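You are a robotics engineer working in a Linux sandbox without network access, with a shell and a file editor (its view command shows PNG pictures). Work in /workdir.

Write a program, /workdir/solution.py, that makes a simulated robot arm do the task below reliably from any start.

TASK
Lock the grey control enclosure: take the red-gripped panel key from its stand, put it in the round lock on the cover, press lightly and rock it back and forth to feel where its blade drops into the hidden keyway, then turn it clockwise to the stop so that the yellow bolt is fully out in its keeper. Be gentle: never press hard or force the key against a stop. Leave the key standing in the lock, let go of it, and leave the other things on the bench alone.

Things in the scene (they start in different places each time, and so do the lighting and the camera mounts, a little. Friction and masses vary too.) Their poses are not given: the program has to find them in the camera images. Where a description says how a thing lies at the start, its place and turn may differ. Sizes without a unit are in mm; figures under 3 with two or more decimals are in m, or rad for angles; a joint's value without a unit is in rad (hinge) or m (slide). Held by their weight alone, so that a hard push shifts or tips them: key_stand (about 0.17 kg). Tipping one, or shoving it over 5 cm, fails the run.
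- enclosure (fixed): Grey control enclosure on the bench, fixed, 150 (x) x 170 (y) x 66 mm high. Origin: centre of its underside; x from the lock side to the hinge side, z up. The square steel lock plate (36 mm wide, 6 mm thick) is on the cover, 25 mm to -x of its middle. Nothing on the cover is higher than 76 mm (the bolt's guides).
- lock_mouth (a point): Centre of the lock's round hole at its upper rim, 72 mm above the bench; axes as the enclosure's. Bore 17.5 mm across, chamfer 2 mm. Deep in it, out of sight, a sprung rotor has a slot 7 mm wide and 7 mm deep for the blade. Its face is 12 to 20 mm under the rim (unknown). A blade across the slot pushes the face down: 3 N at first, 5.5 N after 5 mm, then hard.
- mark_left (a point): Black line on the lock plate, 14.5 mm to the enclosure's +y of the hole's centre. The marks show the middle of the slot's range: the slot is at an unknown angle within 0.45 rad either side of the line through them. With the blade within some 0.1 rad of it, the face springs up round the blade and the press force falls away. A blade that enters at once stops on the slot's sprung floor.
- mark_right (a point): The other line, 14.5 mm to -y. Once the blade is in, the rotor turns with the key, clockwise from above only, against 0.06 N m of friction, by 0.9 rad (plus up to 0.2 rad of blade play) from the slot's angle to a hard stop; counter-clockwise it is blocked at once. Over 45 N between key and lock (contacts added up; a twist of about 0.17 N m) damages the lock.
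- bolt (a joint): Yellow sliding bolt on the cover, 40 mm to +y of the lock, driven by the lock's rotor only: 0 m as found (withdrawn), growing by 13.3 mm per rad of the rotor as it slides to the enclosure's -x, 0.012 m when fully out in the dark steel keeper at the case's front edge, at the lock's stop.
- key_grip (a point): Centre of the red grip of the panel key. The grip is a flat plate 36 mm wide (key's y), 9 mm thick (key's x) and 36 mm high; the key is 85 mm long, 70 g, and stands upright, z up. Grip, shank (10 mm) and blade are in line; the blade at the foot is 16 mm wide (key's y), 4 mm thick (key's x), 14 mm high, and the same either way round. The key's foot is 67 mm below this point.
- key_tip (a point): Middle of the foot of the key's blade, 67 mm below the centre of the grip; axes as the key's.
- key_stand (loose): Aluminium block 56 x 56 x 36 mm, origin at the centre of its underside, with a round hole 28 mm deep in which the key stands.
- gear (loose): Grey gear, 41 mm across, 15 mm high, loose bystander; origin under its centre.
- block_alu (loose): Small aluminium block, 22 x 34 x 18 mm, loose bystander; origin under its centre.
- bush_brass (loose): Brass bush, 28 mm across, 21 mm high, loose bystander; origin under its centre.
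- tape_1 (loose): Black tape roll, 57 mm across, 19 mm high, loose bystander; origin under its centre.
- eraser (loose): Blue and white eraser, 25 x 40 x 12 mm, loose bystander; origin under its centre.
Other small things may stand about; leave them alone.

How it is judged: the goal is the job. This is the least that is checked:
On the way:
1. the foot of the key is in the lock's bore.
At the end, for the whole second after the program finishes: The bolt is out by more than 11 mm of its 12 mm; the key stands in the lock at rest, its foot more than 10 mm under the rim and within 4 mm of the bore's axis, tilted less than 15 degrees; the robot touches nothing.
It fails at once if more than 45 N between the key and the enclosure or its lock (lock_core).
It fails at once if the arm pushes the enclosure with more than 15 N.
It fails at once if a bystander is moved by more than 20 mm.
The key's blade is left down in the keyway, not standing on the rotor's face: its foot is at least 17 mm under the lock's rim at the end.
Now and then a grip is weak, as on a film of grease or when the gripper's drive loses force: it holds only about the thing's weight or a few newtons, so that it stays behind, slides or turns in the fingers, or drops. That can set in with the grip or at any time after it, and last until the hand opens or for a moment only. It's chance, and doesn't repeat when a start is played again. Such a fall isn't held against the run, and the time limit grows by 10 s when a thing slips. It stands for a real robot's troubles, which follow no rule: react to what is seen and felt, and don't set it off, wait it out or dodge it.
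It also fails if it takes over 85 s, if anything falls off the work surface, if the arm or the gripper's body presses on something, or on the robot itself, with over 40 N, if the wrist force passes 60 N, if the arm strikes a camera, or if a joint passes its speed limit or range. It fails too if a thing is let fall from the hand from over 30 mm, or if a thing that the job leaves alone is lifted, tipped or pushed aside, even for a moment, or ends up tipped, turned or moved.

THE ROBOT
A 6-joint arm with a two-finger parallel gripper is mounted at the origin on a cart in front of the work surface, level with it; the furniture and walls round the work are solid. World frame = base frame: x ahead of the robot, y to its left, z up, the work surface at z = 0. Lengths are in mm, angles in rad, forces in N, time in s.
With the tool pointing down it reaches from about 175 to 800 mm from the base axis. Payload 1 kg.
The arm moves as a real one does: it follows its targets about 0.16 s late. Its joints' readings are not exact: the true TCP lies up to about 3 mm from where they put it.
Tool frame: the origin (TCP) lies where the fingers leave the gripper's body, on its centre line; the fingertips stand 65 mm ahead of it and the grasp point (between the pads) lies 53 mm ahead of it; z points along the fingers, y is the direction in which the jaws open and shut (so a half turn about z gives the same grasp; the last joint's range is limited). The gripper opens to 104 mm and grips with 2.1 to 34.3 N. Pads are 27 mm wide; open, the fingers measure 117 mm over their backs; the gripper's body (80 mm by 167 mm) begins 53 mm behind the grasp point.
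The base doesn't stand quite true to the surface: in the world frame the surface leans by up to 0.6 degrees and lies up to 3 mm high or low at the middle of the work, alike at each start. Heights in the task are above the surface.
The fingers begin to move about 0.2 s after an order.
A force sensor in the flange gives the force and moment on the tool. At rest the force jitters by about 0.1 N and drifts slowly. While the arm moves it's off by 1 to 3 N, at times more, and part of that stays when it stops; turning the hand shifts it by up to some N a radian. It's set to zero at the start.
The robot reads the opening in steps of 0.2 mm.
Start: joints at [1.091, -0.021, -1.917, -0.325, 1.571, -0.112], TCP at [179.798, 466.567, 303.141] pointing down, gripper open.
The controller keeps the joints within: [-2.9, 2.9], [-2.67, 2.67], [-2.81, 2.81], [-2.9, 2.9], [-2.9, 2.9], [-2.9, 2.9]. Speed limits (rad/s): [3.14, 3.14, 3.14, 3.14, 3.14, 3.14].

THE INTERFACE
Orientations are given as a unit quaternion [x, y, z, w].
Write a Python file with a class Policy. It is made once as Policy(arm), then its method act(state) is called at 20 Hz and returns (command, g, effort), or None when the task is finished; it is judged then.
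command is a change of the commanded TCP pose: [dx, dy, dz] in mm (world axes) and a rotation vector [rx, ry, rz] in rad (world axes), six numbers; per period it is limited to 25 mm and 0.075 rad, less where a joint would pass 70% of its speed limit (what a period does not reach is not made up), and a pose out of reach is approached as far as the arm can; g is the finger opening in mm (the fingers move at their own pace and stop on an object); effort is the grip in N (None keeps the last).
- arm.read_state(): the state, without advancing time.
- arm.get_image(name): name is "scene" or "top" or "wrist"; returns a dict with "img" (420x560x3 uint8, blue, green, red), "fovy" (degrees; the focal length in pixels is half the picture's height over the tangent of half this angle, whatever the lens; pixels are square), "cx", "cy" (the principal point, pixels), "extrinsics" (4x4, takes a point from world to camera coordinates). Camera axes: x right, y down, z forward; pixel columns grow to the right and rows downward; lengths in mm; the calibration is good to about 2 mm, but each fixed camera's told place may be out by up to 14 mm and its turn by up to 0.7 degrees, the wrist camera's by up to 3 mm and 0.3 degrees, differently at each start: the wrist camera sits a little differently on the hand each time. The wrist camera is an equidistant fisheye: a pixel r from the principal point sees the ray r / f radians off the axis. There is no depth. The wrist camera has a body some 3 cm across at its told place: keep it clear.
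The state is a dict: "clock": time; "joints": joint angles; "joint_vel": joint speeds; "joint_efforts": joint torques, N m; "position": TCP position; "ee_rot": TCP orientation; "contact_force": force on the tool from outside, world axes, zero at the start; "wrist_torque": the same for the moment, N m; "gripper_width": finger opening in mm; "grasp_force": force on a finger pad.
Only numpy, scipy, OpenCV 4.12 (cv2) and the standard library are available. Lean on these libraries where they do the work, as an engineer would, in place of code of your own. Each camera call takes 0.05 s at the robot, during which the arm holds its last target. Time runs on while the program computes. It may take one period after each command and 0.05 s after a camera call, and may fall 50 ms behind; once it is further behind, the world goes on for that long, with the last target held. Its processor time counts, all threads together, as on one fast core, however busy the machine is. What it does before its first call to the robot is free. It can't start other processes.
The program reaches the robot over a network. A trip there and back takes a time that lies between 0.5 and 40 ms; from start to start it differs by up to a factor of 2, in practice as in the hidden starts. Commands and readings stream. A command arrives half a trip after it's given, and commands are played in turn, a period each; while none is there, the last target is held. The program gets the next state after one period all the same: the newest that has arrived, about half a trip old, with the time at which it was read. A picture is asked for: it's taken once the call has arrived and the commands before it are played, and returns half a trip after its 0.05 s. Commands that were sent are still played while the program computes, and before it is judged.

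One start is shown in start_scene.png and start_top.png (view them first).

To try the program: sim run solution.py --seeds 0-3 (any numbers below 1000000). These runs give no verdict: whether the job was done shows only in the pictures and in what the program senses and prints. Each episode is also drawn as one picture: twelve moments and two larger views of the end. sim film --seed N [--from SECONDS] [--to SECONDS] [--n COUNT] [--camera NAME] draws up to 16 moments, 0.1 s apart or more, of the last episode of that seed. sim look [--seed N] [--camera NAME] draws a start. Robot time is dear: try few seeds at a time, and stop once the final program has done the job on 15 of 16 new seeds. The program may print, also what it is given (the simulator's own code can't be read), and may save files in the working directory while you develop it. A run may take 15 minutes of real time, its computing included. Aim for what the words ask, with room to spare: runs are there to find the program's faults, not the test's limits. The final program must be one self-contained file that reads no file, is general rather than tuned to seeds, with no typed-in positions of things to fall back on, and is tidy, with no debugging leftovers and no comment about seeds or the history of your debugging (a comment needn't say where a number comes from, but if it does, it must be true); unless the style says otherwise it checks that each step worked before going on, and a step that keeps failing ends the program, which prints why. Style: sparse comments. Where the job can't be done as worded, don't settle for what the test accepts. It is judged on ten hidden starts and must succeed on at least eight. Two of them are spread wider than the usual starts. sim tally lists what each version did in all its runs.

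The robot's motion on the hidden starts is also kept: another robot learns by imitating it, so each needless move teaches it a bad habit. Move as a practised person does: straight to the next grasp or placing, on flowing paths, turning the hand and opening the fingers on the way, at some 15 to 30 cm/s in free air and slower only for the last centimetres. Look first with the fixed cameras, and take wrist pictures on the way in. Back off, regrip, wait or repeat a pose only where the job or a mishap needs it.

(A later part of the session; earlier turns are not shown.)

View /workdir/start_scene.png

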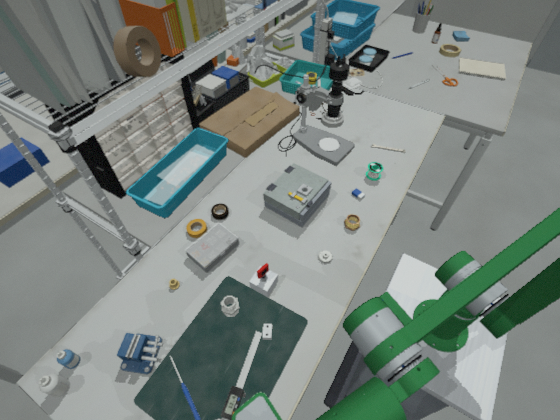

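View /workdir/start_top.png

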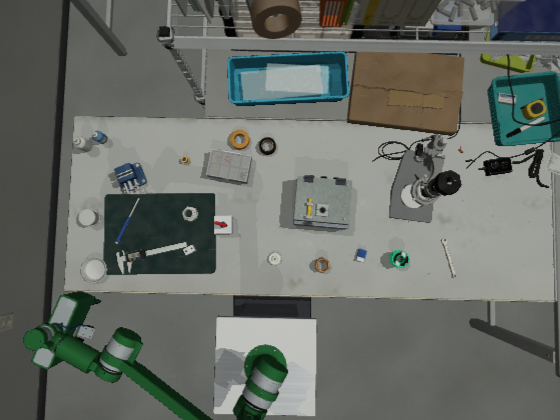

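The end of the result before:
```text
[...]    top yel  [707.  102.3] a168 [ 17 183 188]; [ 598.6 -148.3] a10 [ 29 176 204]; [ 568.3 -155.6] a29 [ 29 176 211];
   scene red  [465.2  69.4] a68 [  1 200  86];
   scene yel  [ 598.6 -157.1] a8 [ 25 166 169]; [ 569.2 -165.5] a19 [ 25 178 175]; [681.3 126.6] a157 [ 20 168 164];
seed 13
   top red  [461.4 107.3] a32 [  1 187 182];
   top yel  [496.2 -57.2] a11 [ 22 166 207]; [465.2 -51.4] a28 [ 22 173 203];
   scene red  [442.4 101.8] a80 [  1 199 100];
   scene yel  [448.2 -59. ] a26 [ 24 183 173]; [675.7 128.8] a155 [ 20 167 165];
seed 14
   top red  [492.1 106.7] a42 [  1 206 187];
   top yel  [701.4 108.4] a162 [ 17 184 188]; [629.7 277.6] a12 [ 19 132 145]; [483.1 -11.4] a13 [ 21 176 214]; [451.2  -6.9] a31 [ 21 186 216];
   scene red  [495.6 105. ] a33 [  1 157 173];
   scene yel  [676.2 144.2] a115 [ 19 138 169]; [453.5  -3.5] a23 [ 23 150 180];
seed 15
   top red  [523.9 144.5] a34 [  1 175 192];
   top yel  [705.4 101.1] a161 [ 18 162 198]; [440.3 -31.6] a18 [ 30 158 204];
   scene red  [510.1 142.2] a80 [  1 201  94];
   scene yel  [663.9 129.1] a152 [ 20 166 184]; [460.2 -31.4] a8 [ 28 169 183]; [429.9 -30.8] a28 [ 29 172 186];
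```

```bash
cd /workdir; cat > probe1.py <<'E'
import numpy as np, cv2, pickle, time
from scipy.spatial.transform import Rotation as R
def back(c,uv,z):
    f=210/np.tan(np.radians(c['fovy']/2));T=np.linalg.inv(c['extrinsics'])
    d=T[:3,:3]@np.array([(uv[0]-c['cx'])/f,(uv[1]-c['cy'])/f,1]);return T[:3,3]+d*(z-T[2,3])/d[2]
def down(yaw): return R.from_euler('z',yaw)*R.from_euler('x',np.pi)
class Policy:
    def __init__(s, arm):
        s.arm=arm; s.g=s.run(); s.log=[]; s.pics=[]; s.w=104
    def act(s, st):
        s.st=st; s.log.append(dict(st,cmd=getattr(s,'p',np.zeros(3)).copy()))
        r=next(s.g,None)
        if r is None:
            fn='/workdir/data/p1_%d.pkl'%time.time_ns(); pickle.dump((s.log,s.pics),open(fn,'wb')); print(fn)
        return r
    def pic(s,tag):
        t=time.process_time()
        c=s.arm.get_image('wrist'); s.pics.append((tag,c,s.st,s.arm.read_state()))
    def move(s,p,yaw,T,shots=()):
        p0,r0=s.p.copy(),s.r; dr=(down(yaw)*r0.inv()).as_rotvec(); n=int(T*20); last=0
        for i in range(1,n+1):
            u=i/n; u=u*u*(3-2*u)
            d=(p-p0)*(u-last); s.p=s.p+d
            yield np.r_[d,dr*(u-last)],s.w,None
            last=u
            if i in shots: s.pic('mv')
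        s.r=down(yaw)
    def wait(s,n):
        for i in range(n): yield np.zeros(6),s.w,None
    def run(s):
        s.p=s.st['position'].copy(); s.r=R.from_quat(s.st['ee_rot'])
        c=s.arm.get_image('top');h=cv2.cvtColor(c['img'],cv2.COLOR_BGR2HSV); P={}
        for nm,m,z in (('red',((h[...,0]<6)|(h[...,0]>172))&(h[...,1]>130)&(h[...,2]>50),80),('yel',(h[...,0]>=17)&(h[...,0]<36)&(h[...,1]>130)&(h[...,2]>110),72)):
            k,l,a,ce=cv2.connectedComponentsWithStats(m.astype(np.uint8))
            for j in range(1,k):
                p=back(c,ce[j],z)
                if a[j,4]>=17 and 300<p[0]<620 and abs(p[1])<300:P[nm]=p
        k=P['red'];s.w=50
        yield from s.move(np.r_[k[:2],230],np.pi/2,2.2,(30,38))
        yield from s.wait(8); s.pic('k230')
        yield from s.move(np.r_[k[:2],175],np.pi/2,.6)
        yield from s.wait(8); s.pic('k175')
        l=P['yel']+[5,-40,0]
        yield from s.move(np.r_[l[:2],240],np.pi/2,1.6,(16,24))
        yield from s.wait(8); s.pic('l240')
        yield from s.move(np.r_[l[:2],195],np.pi/2,.6)
        yield from s.wait(8); s.pic('l195')
        yield from s.move(np.r_[l[:2],195],np.pi/2+.45,1.2)
        yield from s.wait(8); s.pic('l195a')
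        yield from s.move(np.r_[l[:2],195],np.pi/2-1.2,3.)
        yield from s.wait(8); s.pic('l195b')
E
sim run probe1.py --seeds 0-2
```

```text
seed 0: ran (13.57 s)
  peaks (forces smoothed over 0.04 s; joint_speed as a share of its limit): {'wrist_N': 1.96, 'joint_speed': 0.3}
  printed:
    /workdir/data/p1_1799214828197830620.pkl
seed 1: ran (13.57 s)
  peaks (forces smoothed over 0.04 s; joint_speed as a share of its limit): {'wrist_N': 1.56, 'joint_speed': 0.35}
  printed:
    /workdir/data/p1_1799214829771771069.pkl
seed 2: ran (13.58 s)
  peaks (forces smoothed over 0.04 s; joint_speed as a share of its limit): {'wrist_N': 1.56, 'joint_speed': 0.35}
  printed:
    /workdir/data/p1_1799214830986738071.pkl
seed 0 drawn, picture: /workdir/pics/film_19_0.png
seed 1 drawn, picture: /workdir/pics/film_19_1.png
seed 2 drawn, picture: /workdir/pics/film_19_2.png
3 run
```

```bash
cd /workdir; i=0; for f in data/p1_17*; do mv $f data/p1_$i.pkl; i=$((i+1)); done
cat > v.py <<'E'
import pickle,cv2,numpy as np,matplotlib
matplotlib.use('Agg');import matplotlib.pyplot as plt
from scipy.spatial.transform import Rotation as R
np.set_printoptions(precision=2,suppress=True,linewidth=200)
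log,pics=pickle.load(open('data/p1_0.pkl','rb'))
I=[p[1]['img'] for p in pics]+[pics[0][1]['img']*0]*2
cv2.imwrite('pics/a.png',np.vstack([np.hstack(I[i:i+3]) for i in range(0,12,3)]))
for tag,c,s0,s1 in pics:
    for st in (s0,s1):
        T=np.eye(4);T[:3,:3]=R.from_quat(st['ee_rot']).as_matrix();T[:3,3]=st['position']
        print(tag,st['clock'],st['position'],(np.linalg.inv(T)@np.linalg.inv(c['extrinsics']))[:3,3],st['joints'],list(c))
fig,ax=plt.subplots(4,3,figsize=(18,12))
for i in range(3):
    log,pics=pickle.load(open(f'data/p1_{i}.pkl','rb'))
    g=lambda k:np.array([s[k] for s in log[1:]]);t=g('clock')
    ax[0,i].plot(t,g('contact_force'));ax[1,i].plot(t,g('wrist_torque'));ax[2,i].plot(t,g('position')-g('cmd'));ax[2,i].set_ylim(-5,5);ax[3,i].plot(t,g('joints'))
for a in ax.flat:a.grid()
plt.tight_layout();plt.savefig('pics/b.png',dpi=90)
E
python3 v.py
```

View /workdir/pics/a.png

View /workdir/pics/b.png

```text
Traceback (most recent call last):
  File "/workdir/v.py", line 1, in <module>
    import pickle,cv2,numpy as np,matplotlib
ModuleNotFoundError: No module named 'matplotlib'
```

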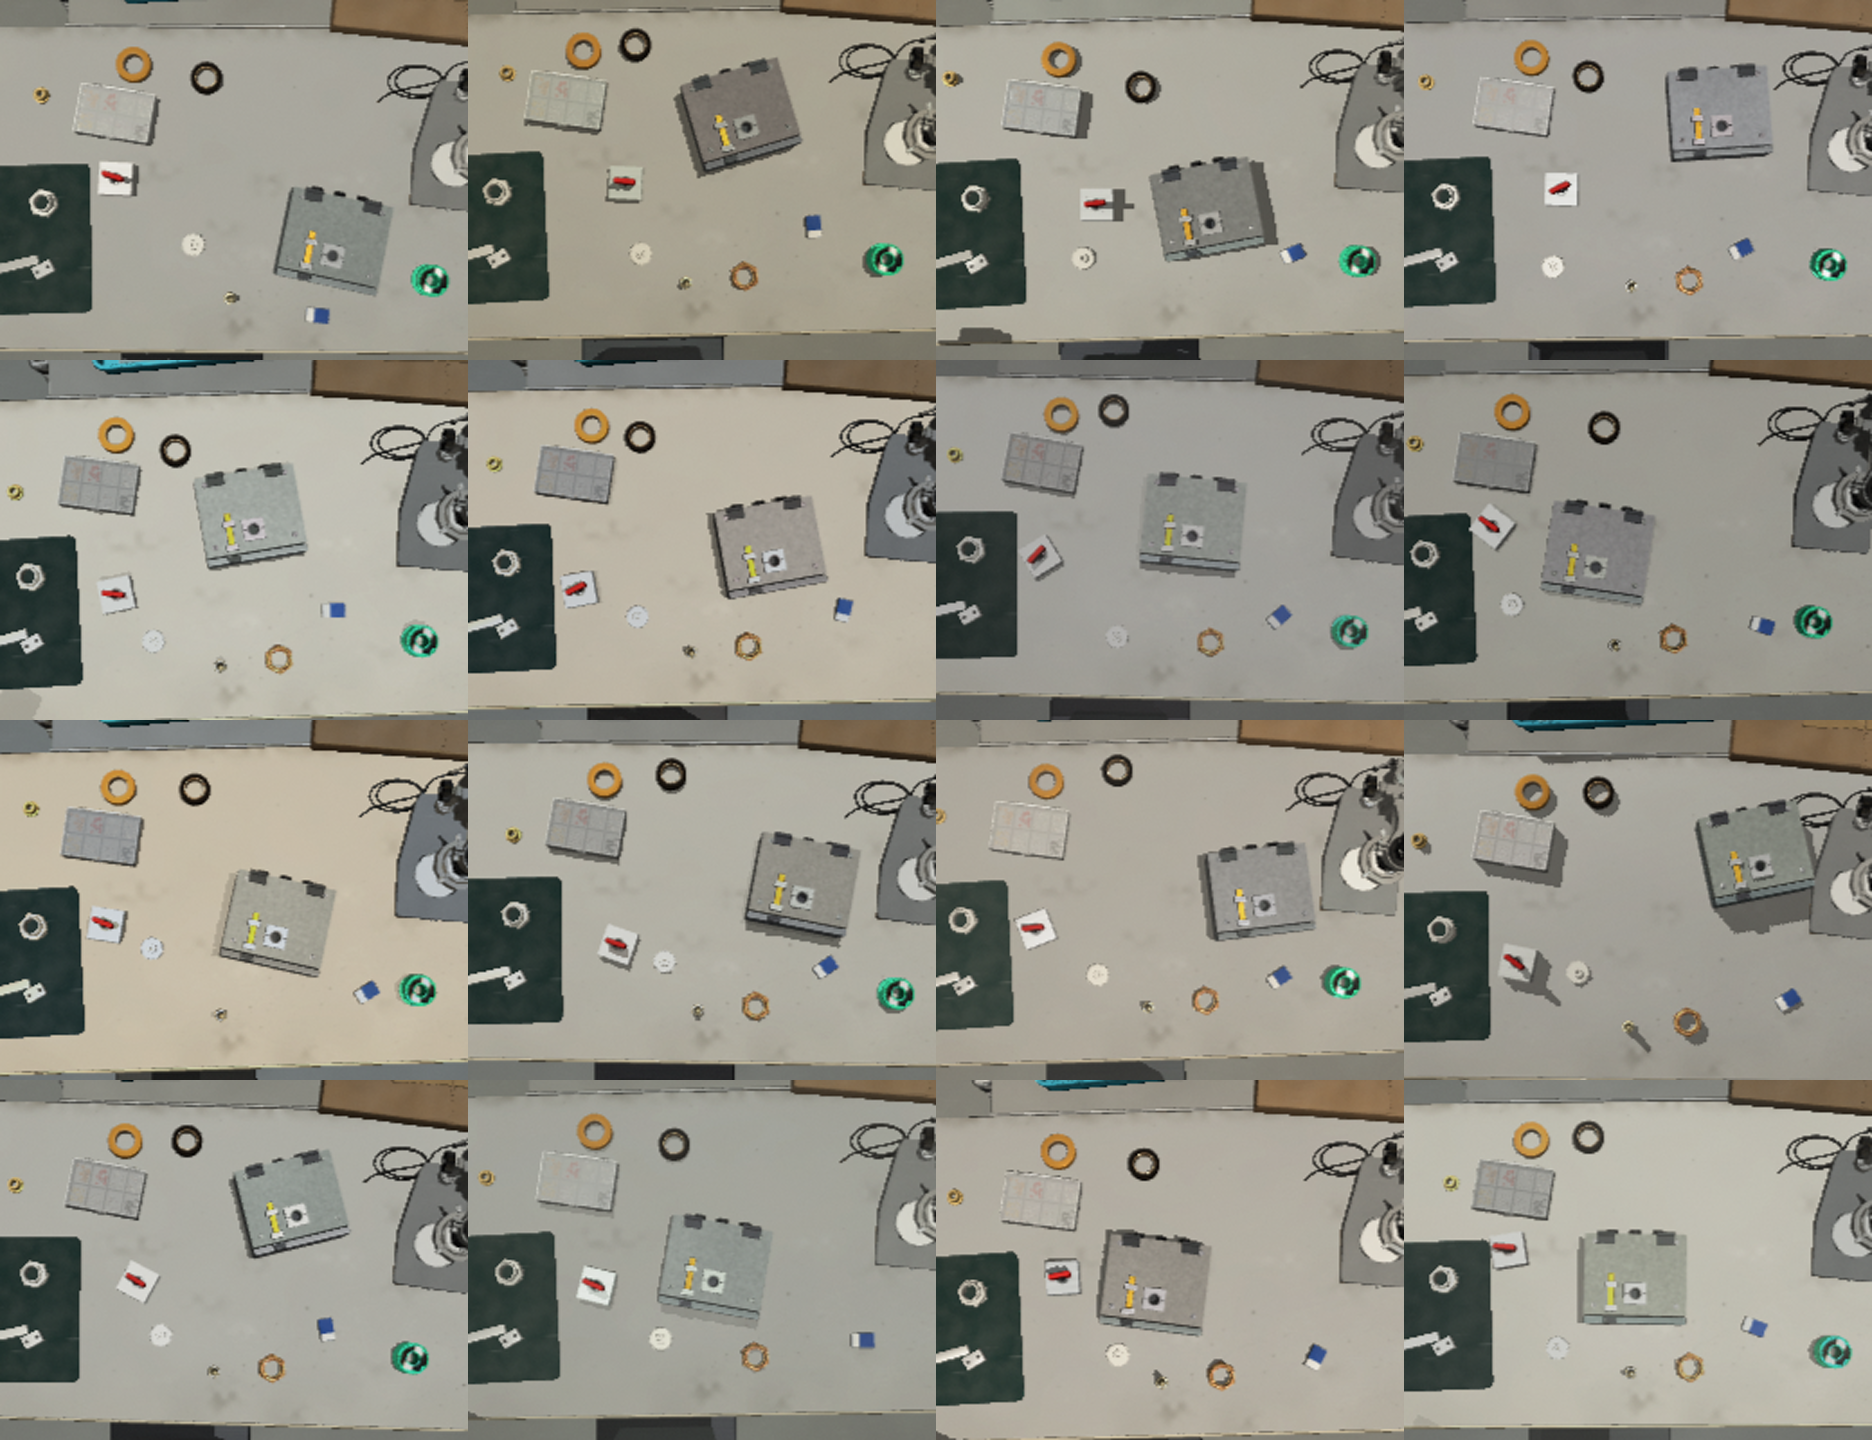

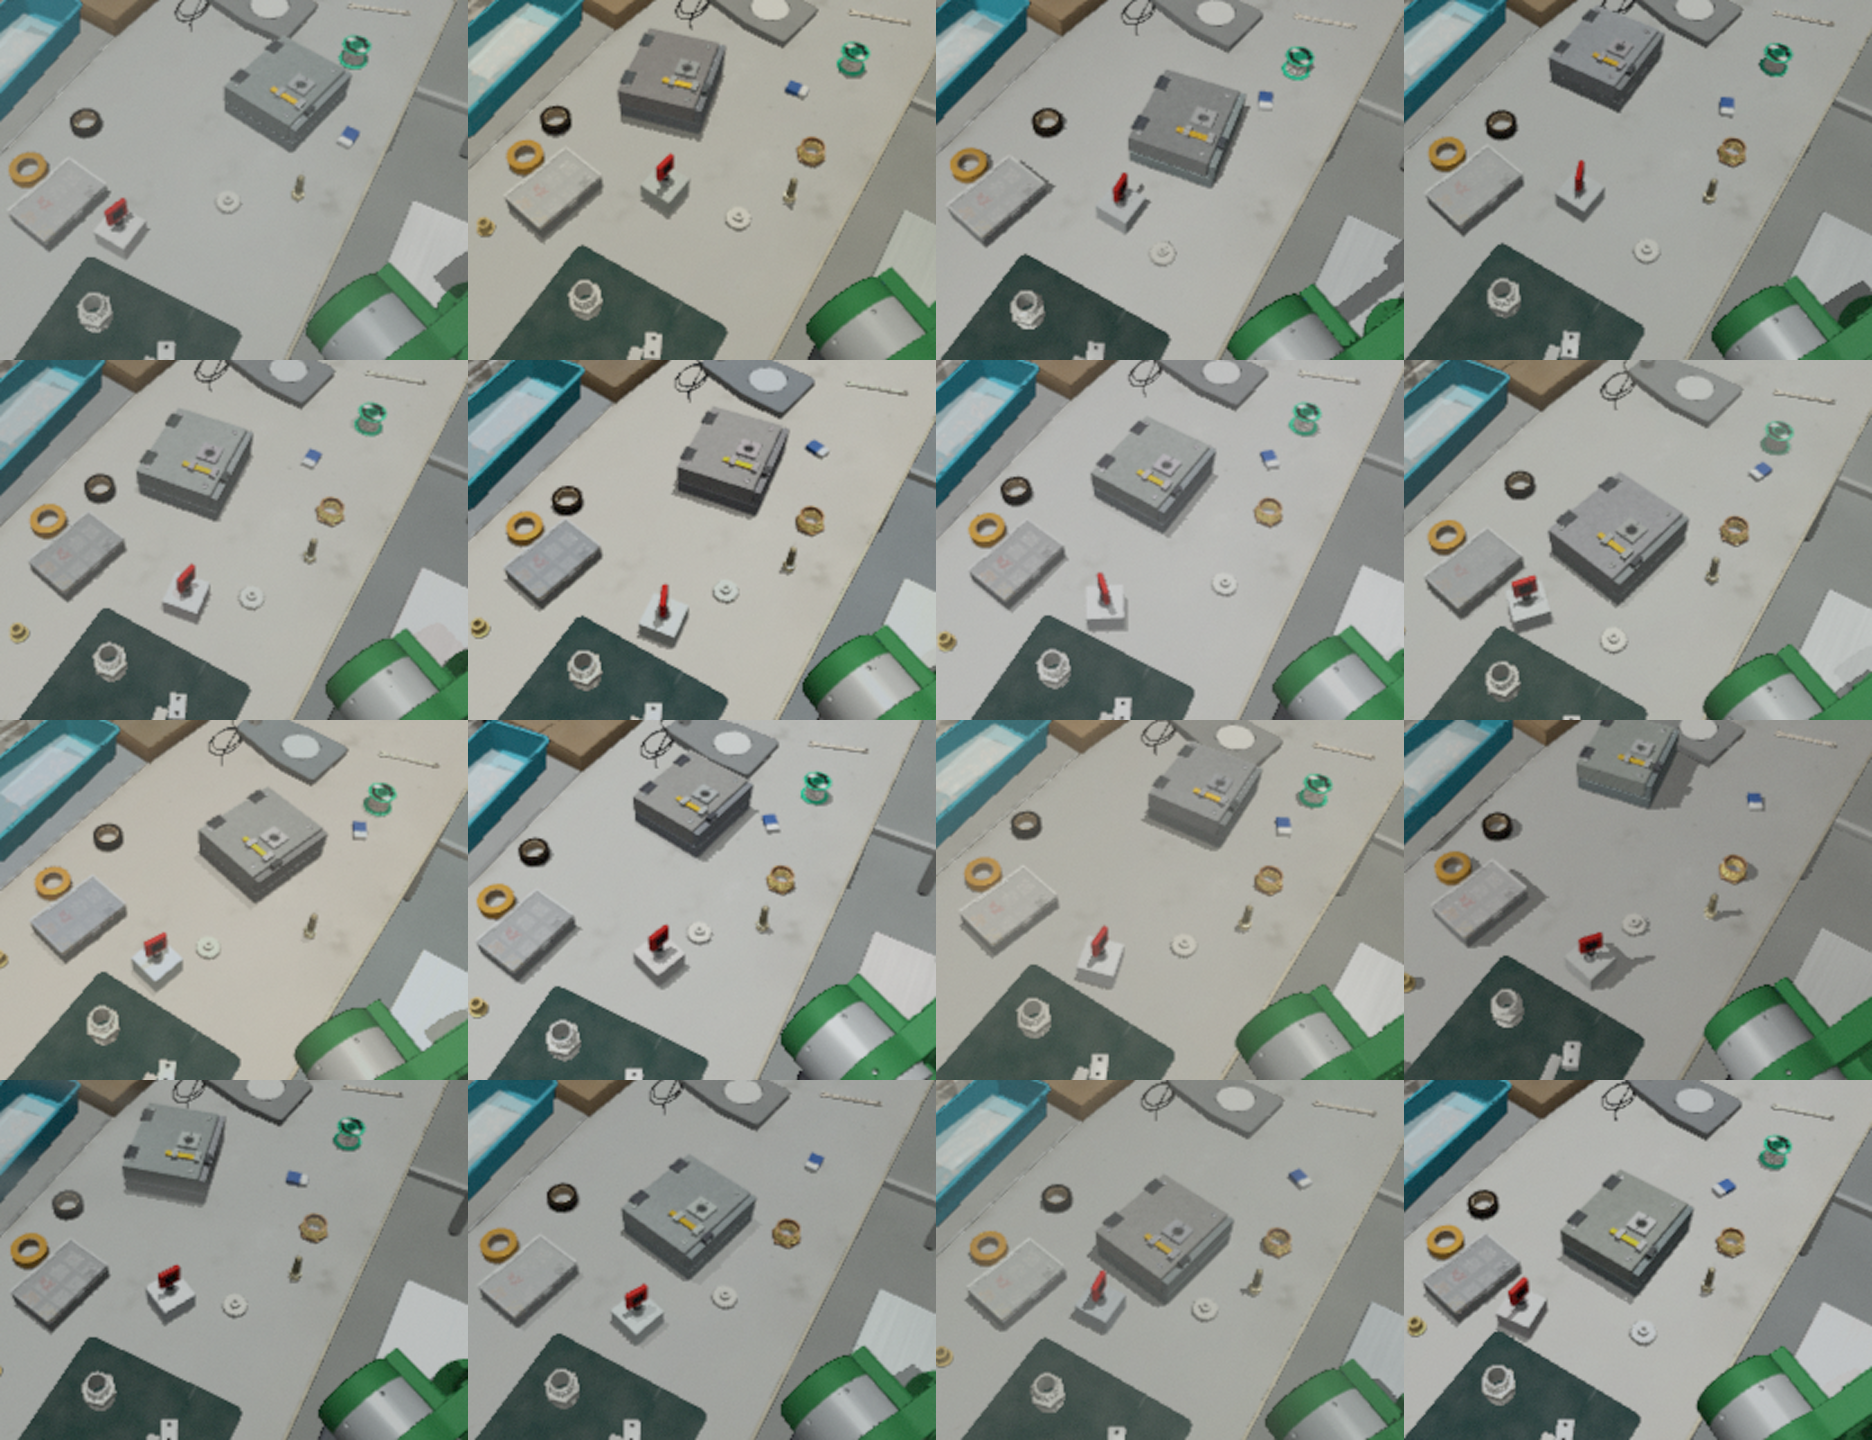

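```bash
cd /workdir; cat > pl.py <<'E'
import cv2,numpy as np
COL=[(0,0,220),(0,160,0),(220,0,0),(0,160,200),(200,0,200),(120,120,0)]
def panel(t,Y,title='',lim=None,W=620,H=240,marks=()):
    Y=np.asarray(Y,float);Y=Y.reshape(len(Y),-1);im=np.full((H,W,3),255,np.uint8)
    lo,hi=lim or (np.nanmin(Y),np.nanmax(Y)+1e-6)
    X=lambda t_:45+(t_-t[0])/(t[-1]-t[0])*(W-50);V=lambda y:H-18-(np.clip(y,lo,hi)-lo)/(hi-lo)*(H-34)
    def ticks(a,b,n):
        s=10**np.floor(np.log10((b-a)/n));s*=[k for k in (1,2,5,10) if k*s>=(b-a)/n][0];return np.arange(np.ceil(a/s)*s,b,s)
    for y in ticks(lo,hi,9):cv2.line(im,(45,int(V(y))),(W,int(V(y))),(220,)*3);cv2.putText(im,'%g'%round(y,4),(1,int(V(y))+4),0,.38,(0,0,0))
    for x in ticks(t[0],t[-1],16):cv2.line(im,(int(X(x)),0),(int(X(x)),H-15),(220,)*3);cv2.putText(im,'%g'%round(x,2),(int(X(x))-6,H-3),0,.38,(0,0,0))
    for k,(x,s) in enumerate(marks):
        if t[0]<=x<=t[-1]:cv2.line(im,(int(X(x)),0),(int(X(x)),H-15),(150,150,255));cv2.putText(im,s,(int(X(x)),24+10*(k%3)),0,.33,(0,0,0))
    for j in range(Y.shape[1]):cv2.polylines(im,[np.c_[X(t)*8,V(Y[:,j])*8].astype(np.int32)],False,COL[j%6],1,cv2.LINE_AA,3)
    cv2.putText(im,title,(50,11),0,.42,(0,0,0));return im
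def grid(I,n):
    I=list(I);I+=[I[0]*0]*(-len(I)%n);return np.vstack([np.hstack(I[i:i+n]) for i in range(0,len(I),n)])
E
cat > v.py <<'E'
import pickle,cv2,numpy as np
from pl import *
from scipy.spatial.transform import Rotation as R
np.set_printoptions(precision=2,suppress=True,linewidth=200)
log,pics=pickle.load(open('data/p1_0.pkl','rb'))
cv2.imwrite('pics/a.png',grid([p[1]['img'] for p in pics],3))
for tag,c,s0,s1 in pics:
    for st in (s0,s1):
        T=np.eye(4);T[:3,:3]=R.from_quat(st['ee_rot']).as_matrix();T[:3,3]=st['position']
        print(tag,round(st['clock'],3),st['position'],(np.linalg.inv(T)@np.linalg.inv(c['extrinsics']))[:3,3],st['joints'])
print(list(c))
P=[]
for i in range(3):
    log,pics=pickle.load(open(f'data/p1_{i}.pkl','rb'))
    g=lambda k:np.array([s[k] for s in log[1:]]);t=g('clock')
    P.append(np.vstack([panel(t,g('contact_force'),'F'),panel(t,g('wrist_torque'),'M'),panel(t,g('position')-g('cmd'),'err',(-5,5)),panel(t,g('joints'),'q')]))
cv2.imwrite('pics/b.png',np.hstack(P))
E
python3 v.py
```

View /workdir/pics/a.png

View /workdir/pics/b.png

```text
mv 1.558 [408.76 240.7  255.5 ] [ 76.22  27.03 -82.03] [ 0.41 -0.04 -2.08 -0.47  1.57 -1.03]
mv 1.617 [421.79 227.32 252.91] [ 87.74  13.49 -84.55] [ 0.38 -0.02 -2.07 -0.48  1.57 -1.08]
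mv 2.017 [486.3  162.26 239.6 ] [ 76.57  26.32 -81.98] [ 0.21  0.09 -1.99 -0.51  1.57 -1.31]
mv 2.075 [494.52 154.05 237.87] [ 84.32  18.44 -83.63] [ 0.19  0.11 -1.98 -0.52  1.57 -1.34]
k230 2.775 [525.69 125.95 231.58] [ 77.83  25.08 -82.38] [ 0.13  0.18 -1.92 -0.53  1.58 -1.44]
k230 2.833 [525.75 125.89 231.57] [ 77.87  25.04 -82.41] [ 0.13  0.18 -1.92 -0.53  1.58 -1.44]
k175 3.833 [526.09 125.38 176.96] [ 77.83  25.08 -82.38] [ 0.13  0.28 -1.98 -0.69  1.58 -1.44]
k175 3.9 [526.05 125.37 176.85] [ 77.84  25.11 -82.5 ] [ 0.13  0.28 -1.98 -0.69  1.58 -1.44]
mv 4.7 [482.89  -4.34 199.82] [ 75.14  24.19 -82.9 ] [-0.13  0.08 -2.13 -0.65  1.58 -1.7 ]
mv 4.758 [476.61 -23.39 203.22] [ 94.19  30.35 -79.38] [-0.17  0.06 -2.15 -0.64  1.58 -1.74]
mv 5.158 [ 437.44 -135.91  222.19] [ 75.19  24.13 -82.72] [-0.43 -0.03 -2.17 -0.57  1.58 -1.99]
mv 5.217 [ 430.7  -154.01  224.64] [ 93.02  30.37 -80.64] [-0.47 -0.04 -2.17 -0.56  1.57 -2.03]
l240 6.017 [ 402.47 -236.74  241.39] [ 77.82  25.09 -82.4 ] [-0.65 -0.04 -2.12 -0.51  1.58 -2.22]
l240 6.083 [ 402.55 -236.78  241.43] [ 77.86  25.04 -82.36] [-0.65 -0.04 -2.12 -0.51  1.58 -2.22]
l195 7.083 [ 402.83 -236.92  196.86] [ 77.83  25.08 -82.38] [-0.65  0.05 -2.18 -0.66  1.58 -2.22]
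l195 7.15 [ 402.8  -236.91  196.78] [ 77.82  25.1  -82.47] [-0.65  0.05 -2.18 -0.66  1.58 -2.22]
l195a 8.75 [ 402.29 -236.76  196.05] [ 77.82  25.09 -82.42] [-0.65  0.05 -2.18 -0.65  1.58 -2.67]
l195a 8.808 [ 402.38 -236.82  196.19] [ 77.89  25.05 -82.3 ] [-0.65  0.05 -2.18 -0.65  1.58 -2.67]
l195b 12.208 [ 402.78 -236.9   196.47] [ 77.83  25.08 -82.39] [-0.65  0.05 -2.19 -0.67  1.58 -1.02]
l195b 12.267 [ 402.76 -236.88  196.44] [ 77.83  25.1  -82.42] [-0.65  0.05 -2.19 -0.67  1.58 -1.02]
['img', 'fovy', 'cx', 'cy', 'extrinsics']
```

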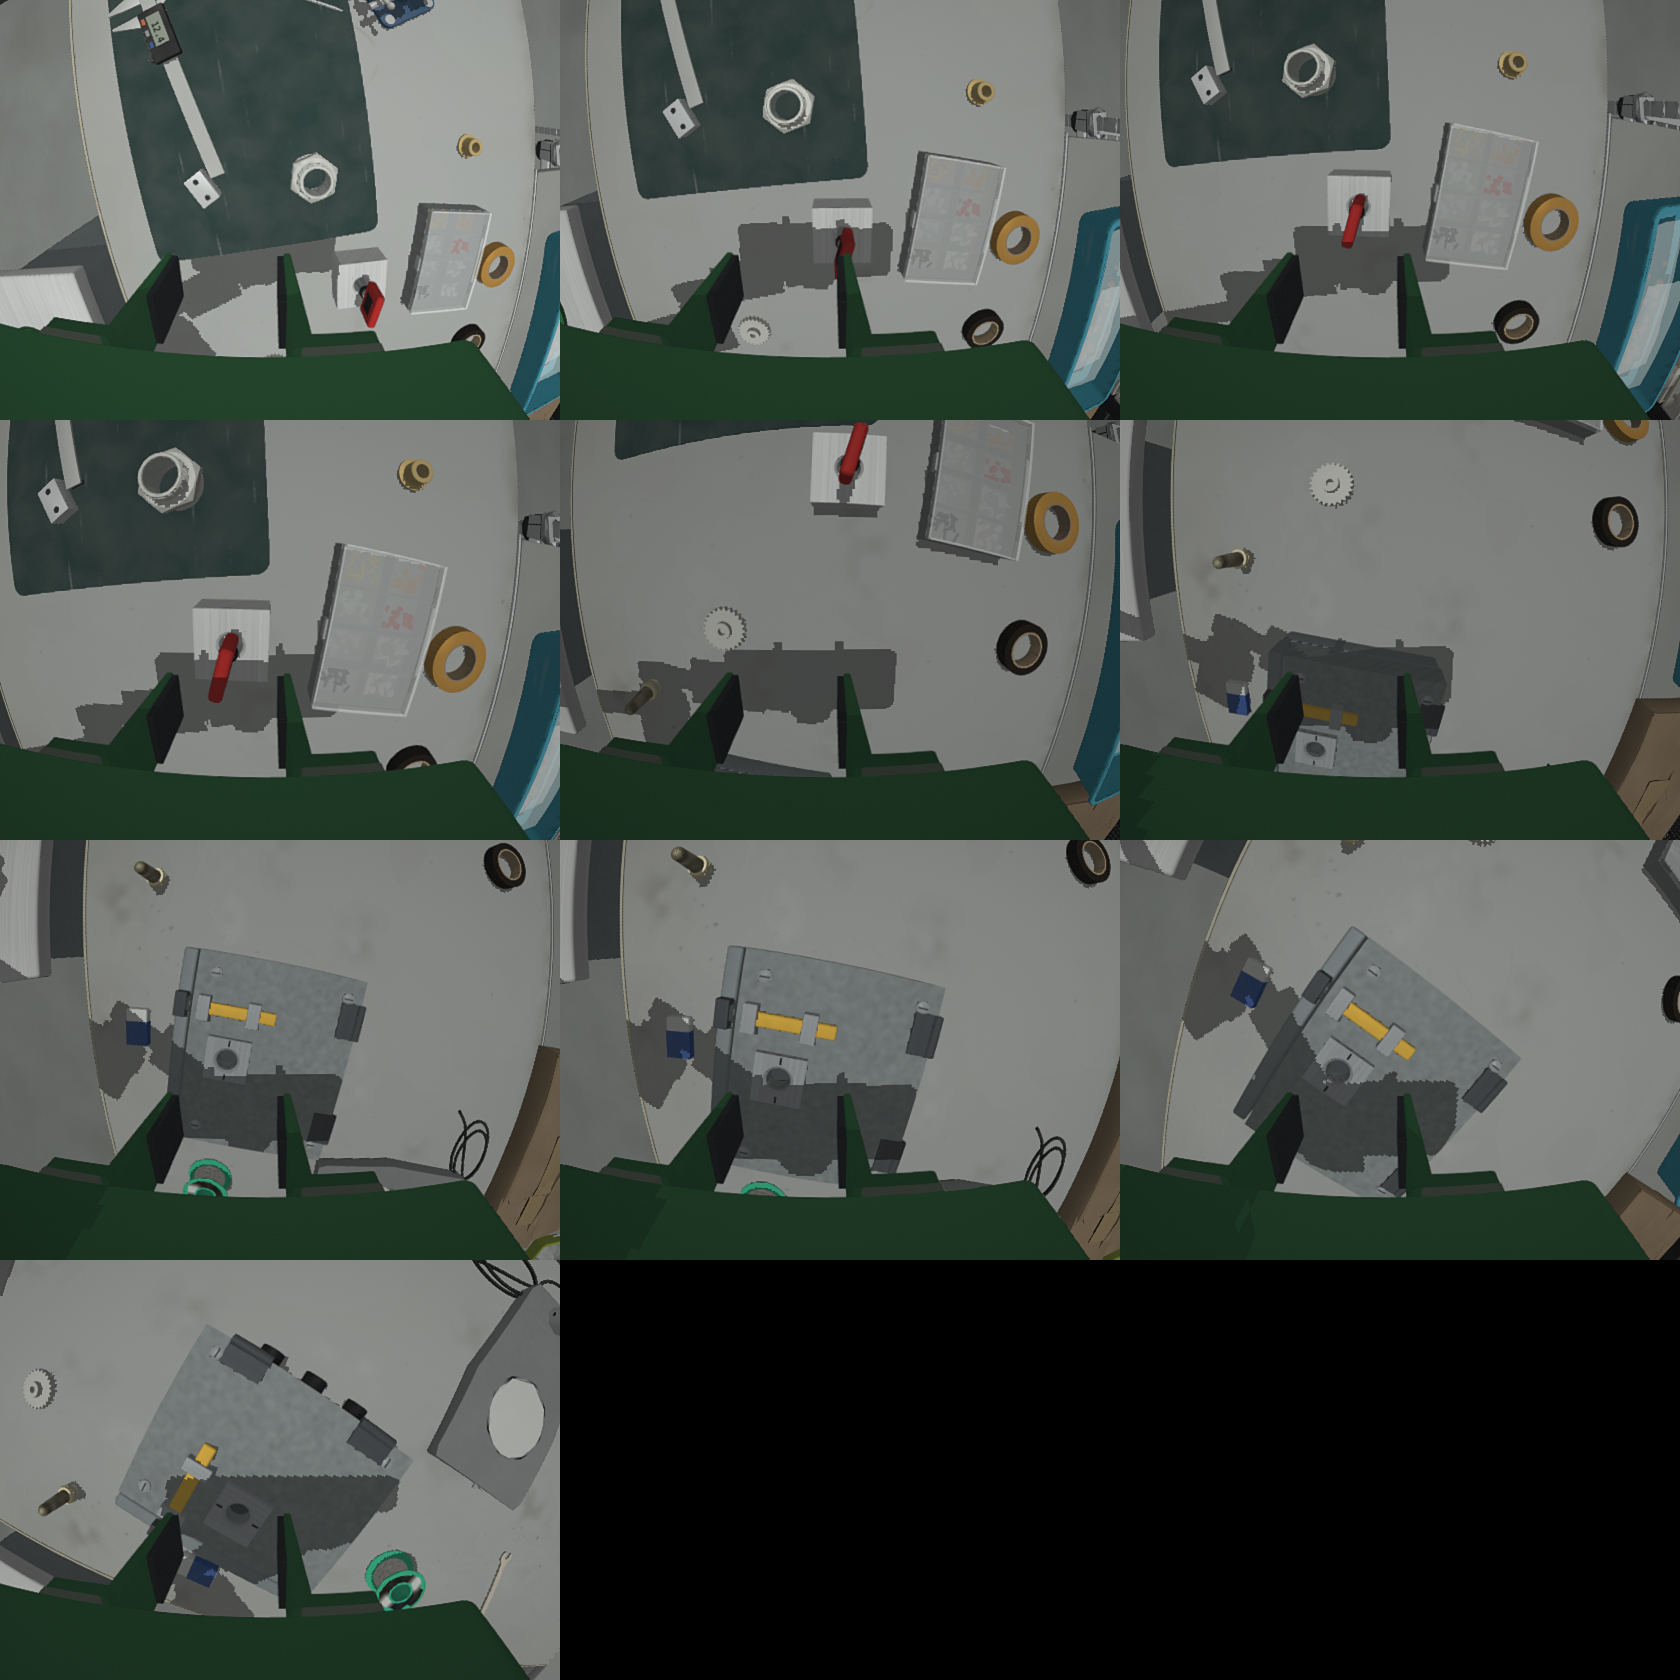

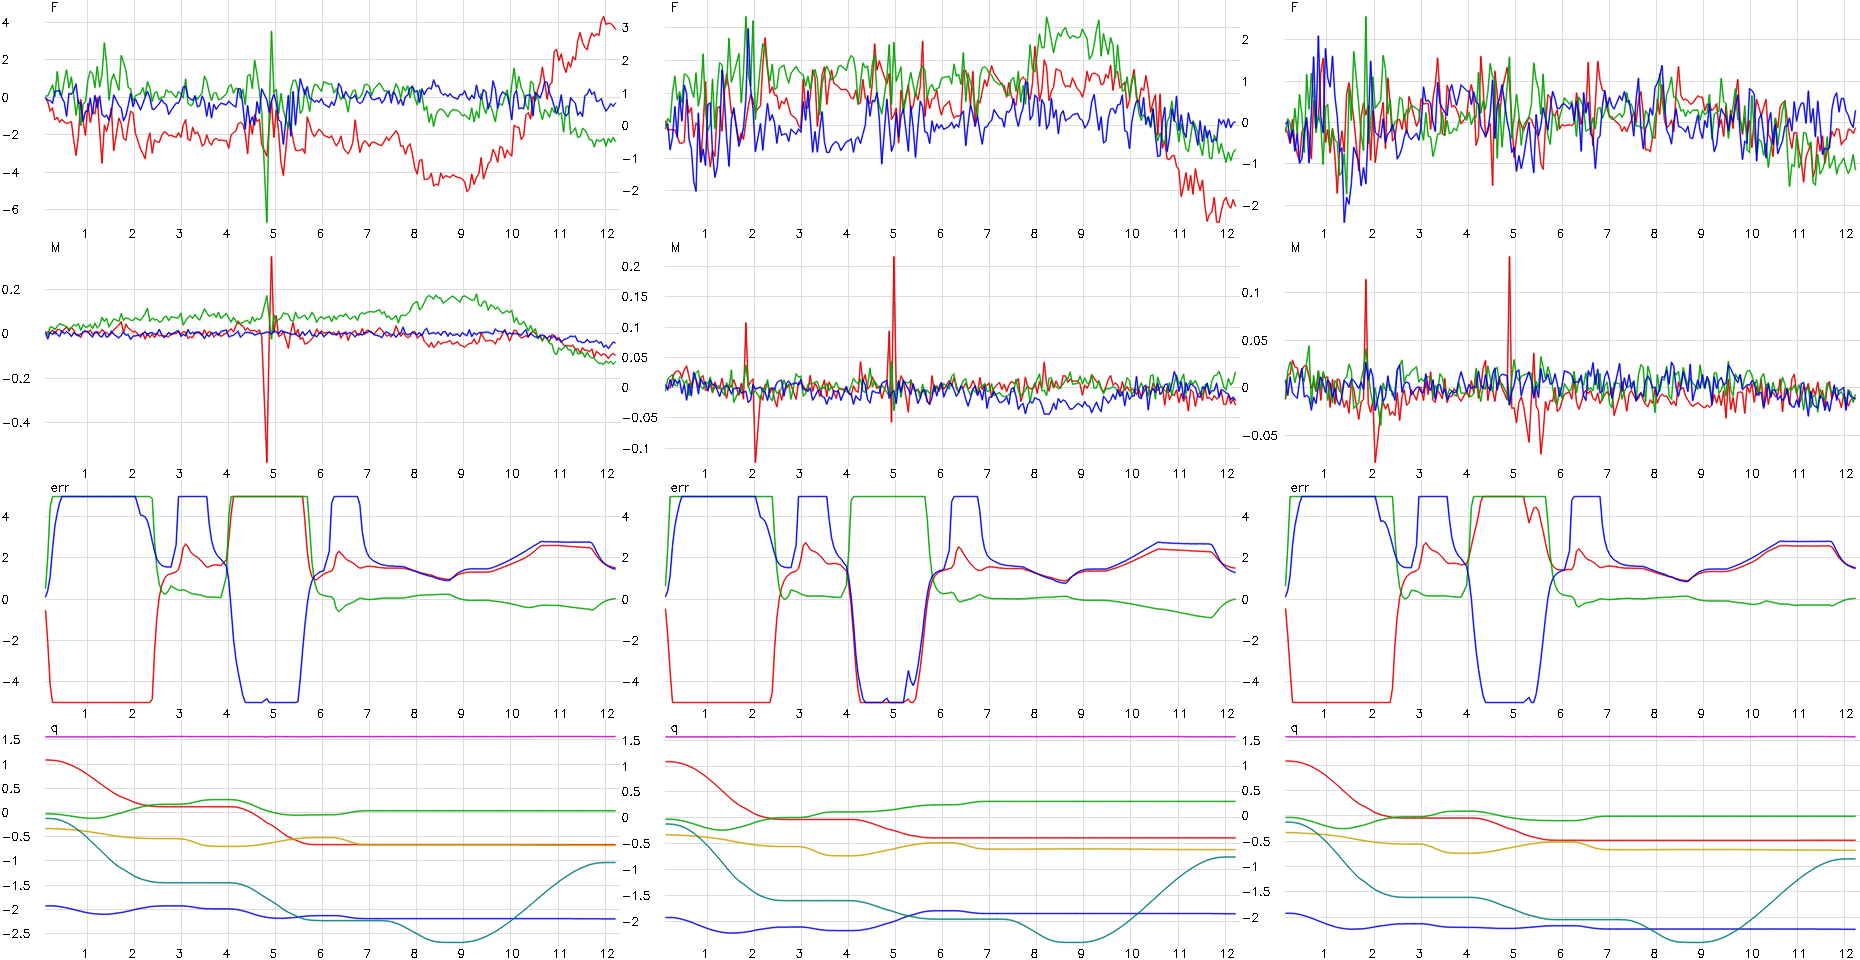

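```bash
cd /workdir; cat > g.py <<'E'
import numpy as np,cv2
def proj(c,P,fish=True):
    f=210/np.tan(np.radians(c['fovy']/2));E=c['extrinsics'];q=P@E[:3,:3].T+E[:3,3]
    if fish:
        r=np.hypot(q[...,0],q[...,1]);k=np.arctan2(r,q[...,2])/np.maximum(r,1e-9)
    else:k=1/q[...,2]
    return q[...,:2]*(f*k)[...,None]+[c['cx'],c['cy']]
def back(c,uv,z,fish=True):
    f=210/np.tan(np.radians(c['fovy']/2));T=np.linalg.inv(c['extrinsics']);x=(np.asarray(uv)-[c['cx'],c['cy']])/f
    r=np.hypot(*x);d=np.r_[x*np.sin(r)/r,np.cos(r)] if fish else np.r_[x,1]
    d=T[:3,:3]@d;return T[:3,3]+d*(z-T[2,3])/d[2]
def rect(c,ctr,yaw,half,res,fish=True):
    a=np.arange(-half,half+1e-6,res);u,v=np.meshgrid(a,a);cs,sn=np.cos(yaw),np.sin(yaw)
    P=np.stack([ctr[0]+cs*u+sn*v,ctr[1]+sn*u-cs*v,0*u+ctr[2]],-1);m=proj(c,P,fish).astype(np.float32)
    return cv2.remap(c['img'],m,None,cv2.INTER_CUBIC)
E
cat > v.py <<'E'
import pickle,cv2,numpy as np
from pl import *;from g import *
I=[];K=[]
for i in range(3):
    log,pics=pickle.load(open(f'data/p1_{i}.pkl','rb'))
    for tag,c,s0,s1 in pics:
        if tag[0]=='l':I.append(cv2.convertScaleAbs(rect(c,np.r_[pics[-1][2]['position'][:2]+[-10,10],72],0,55,.25),alpha=1.5))
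        if tag[0]=='k':K.append(cv2.resize(cv2.convertScaleAbs(c['img'][160:320,160:320],alpha=1.5),None,fx=4,fy=4,interpolation=cv2.INTER_NEAREST))
cv2.imwrite('pics/a.png',grid(I,4));cv2.imwrite('pics/b.png',grid(K[::2]+K[1::2],3))
E
python3 v.py
```

View /workdir/pics/a.png

View /workdir/pics/b.png

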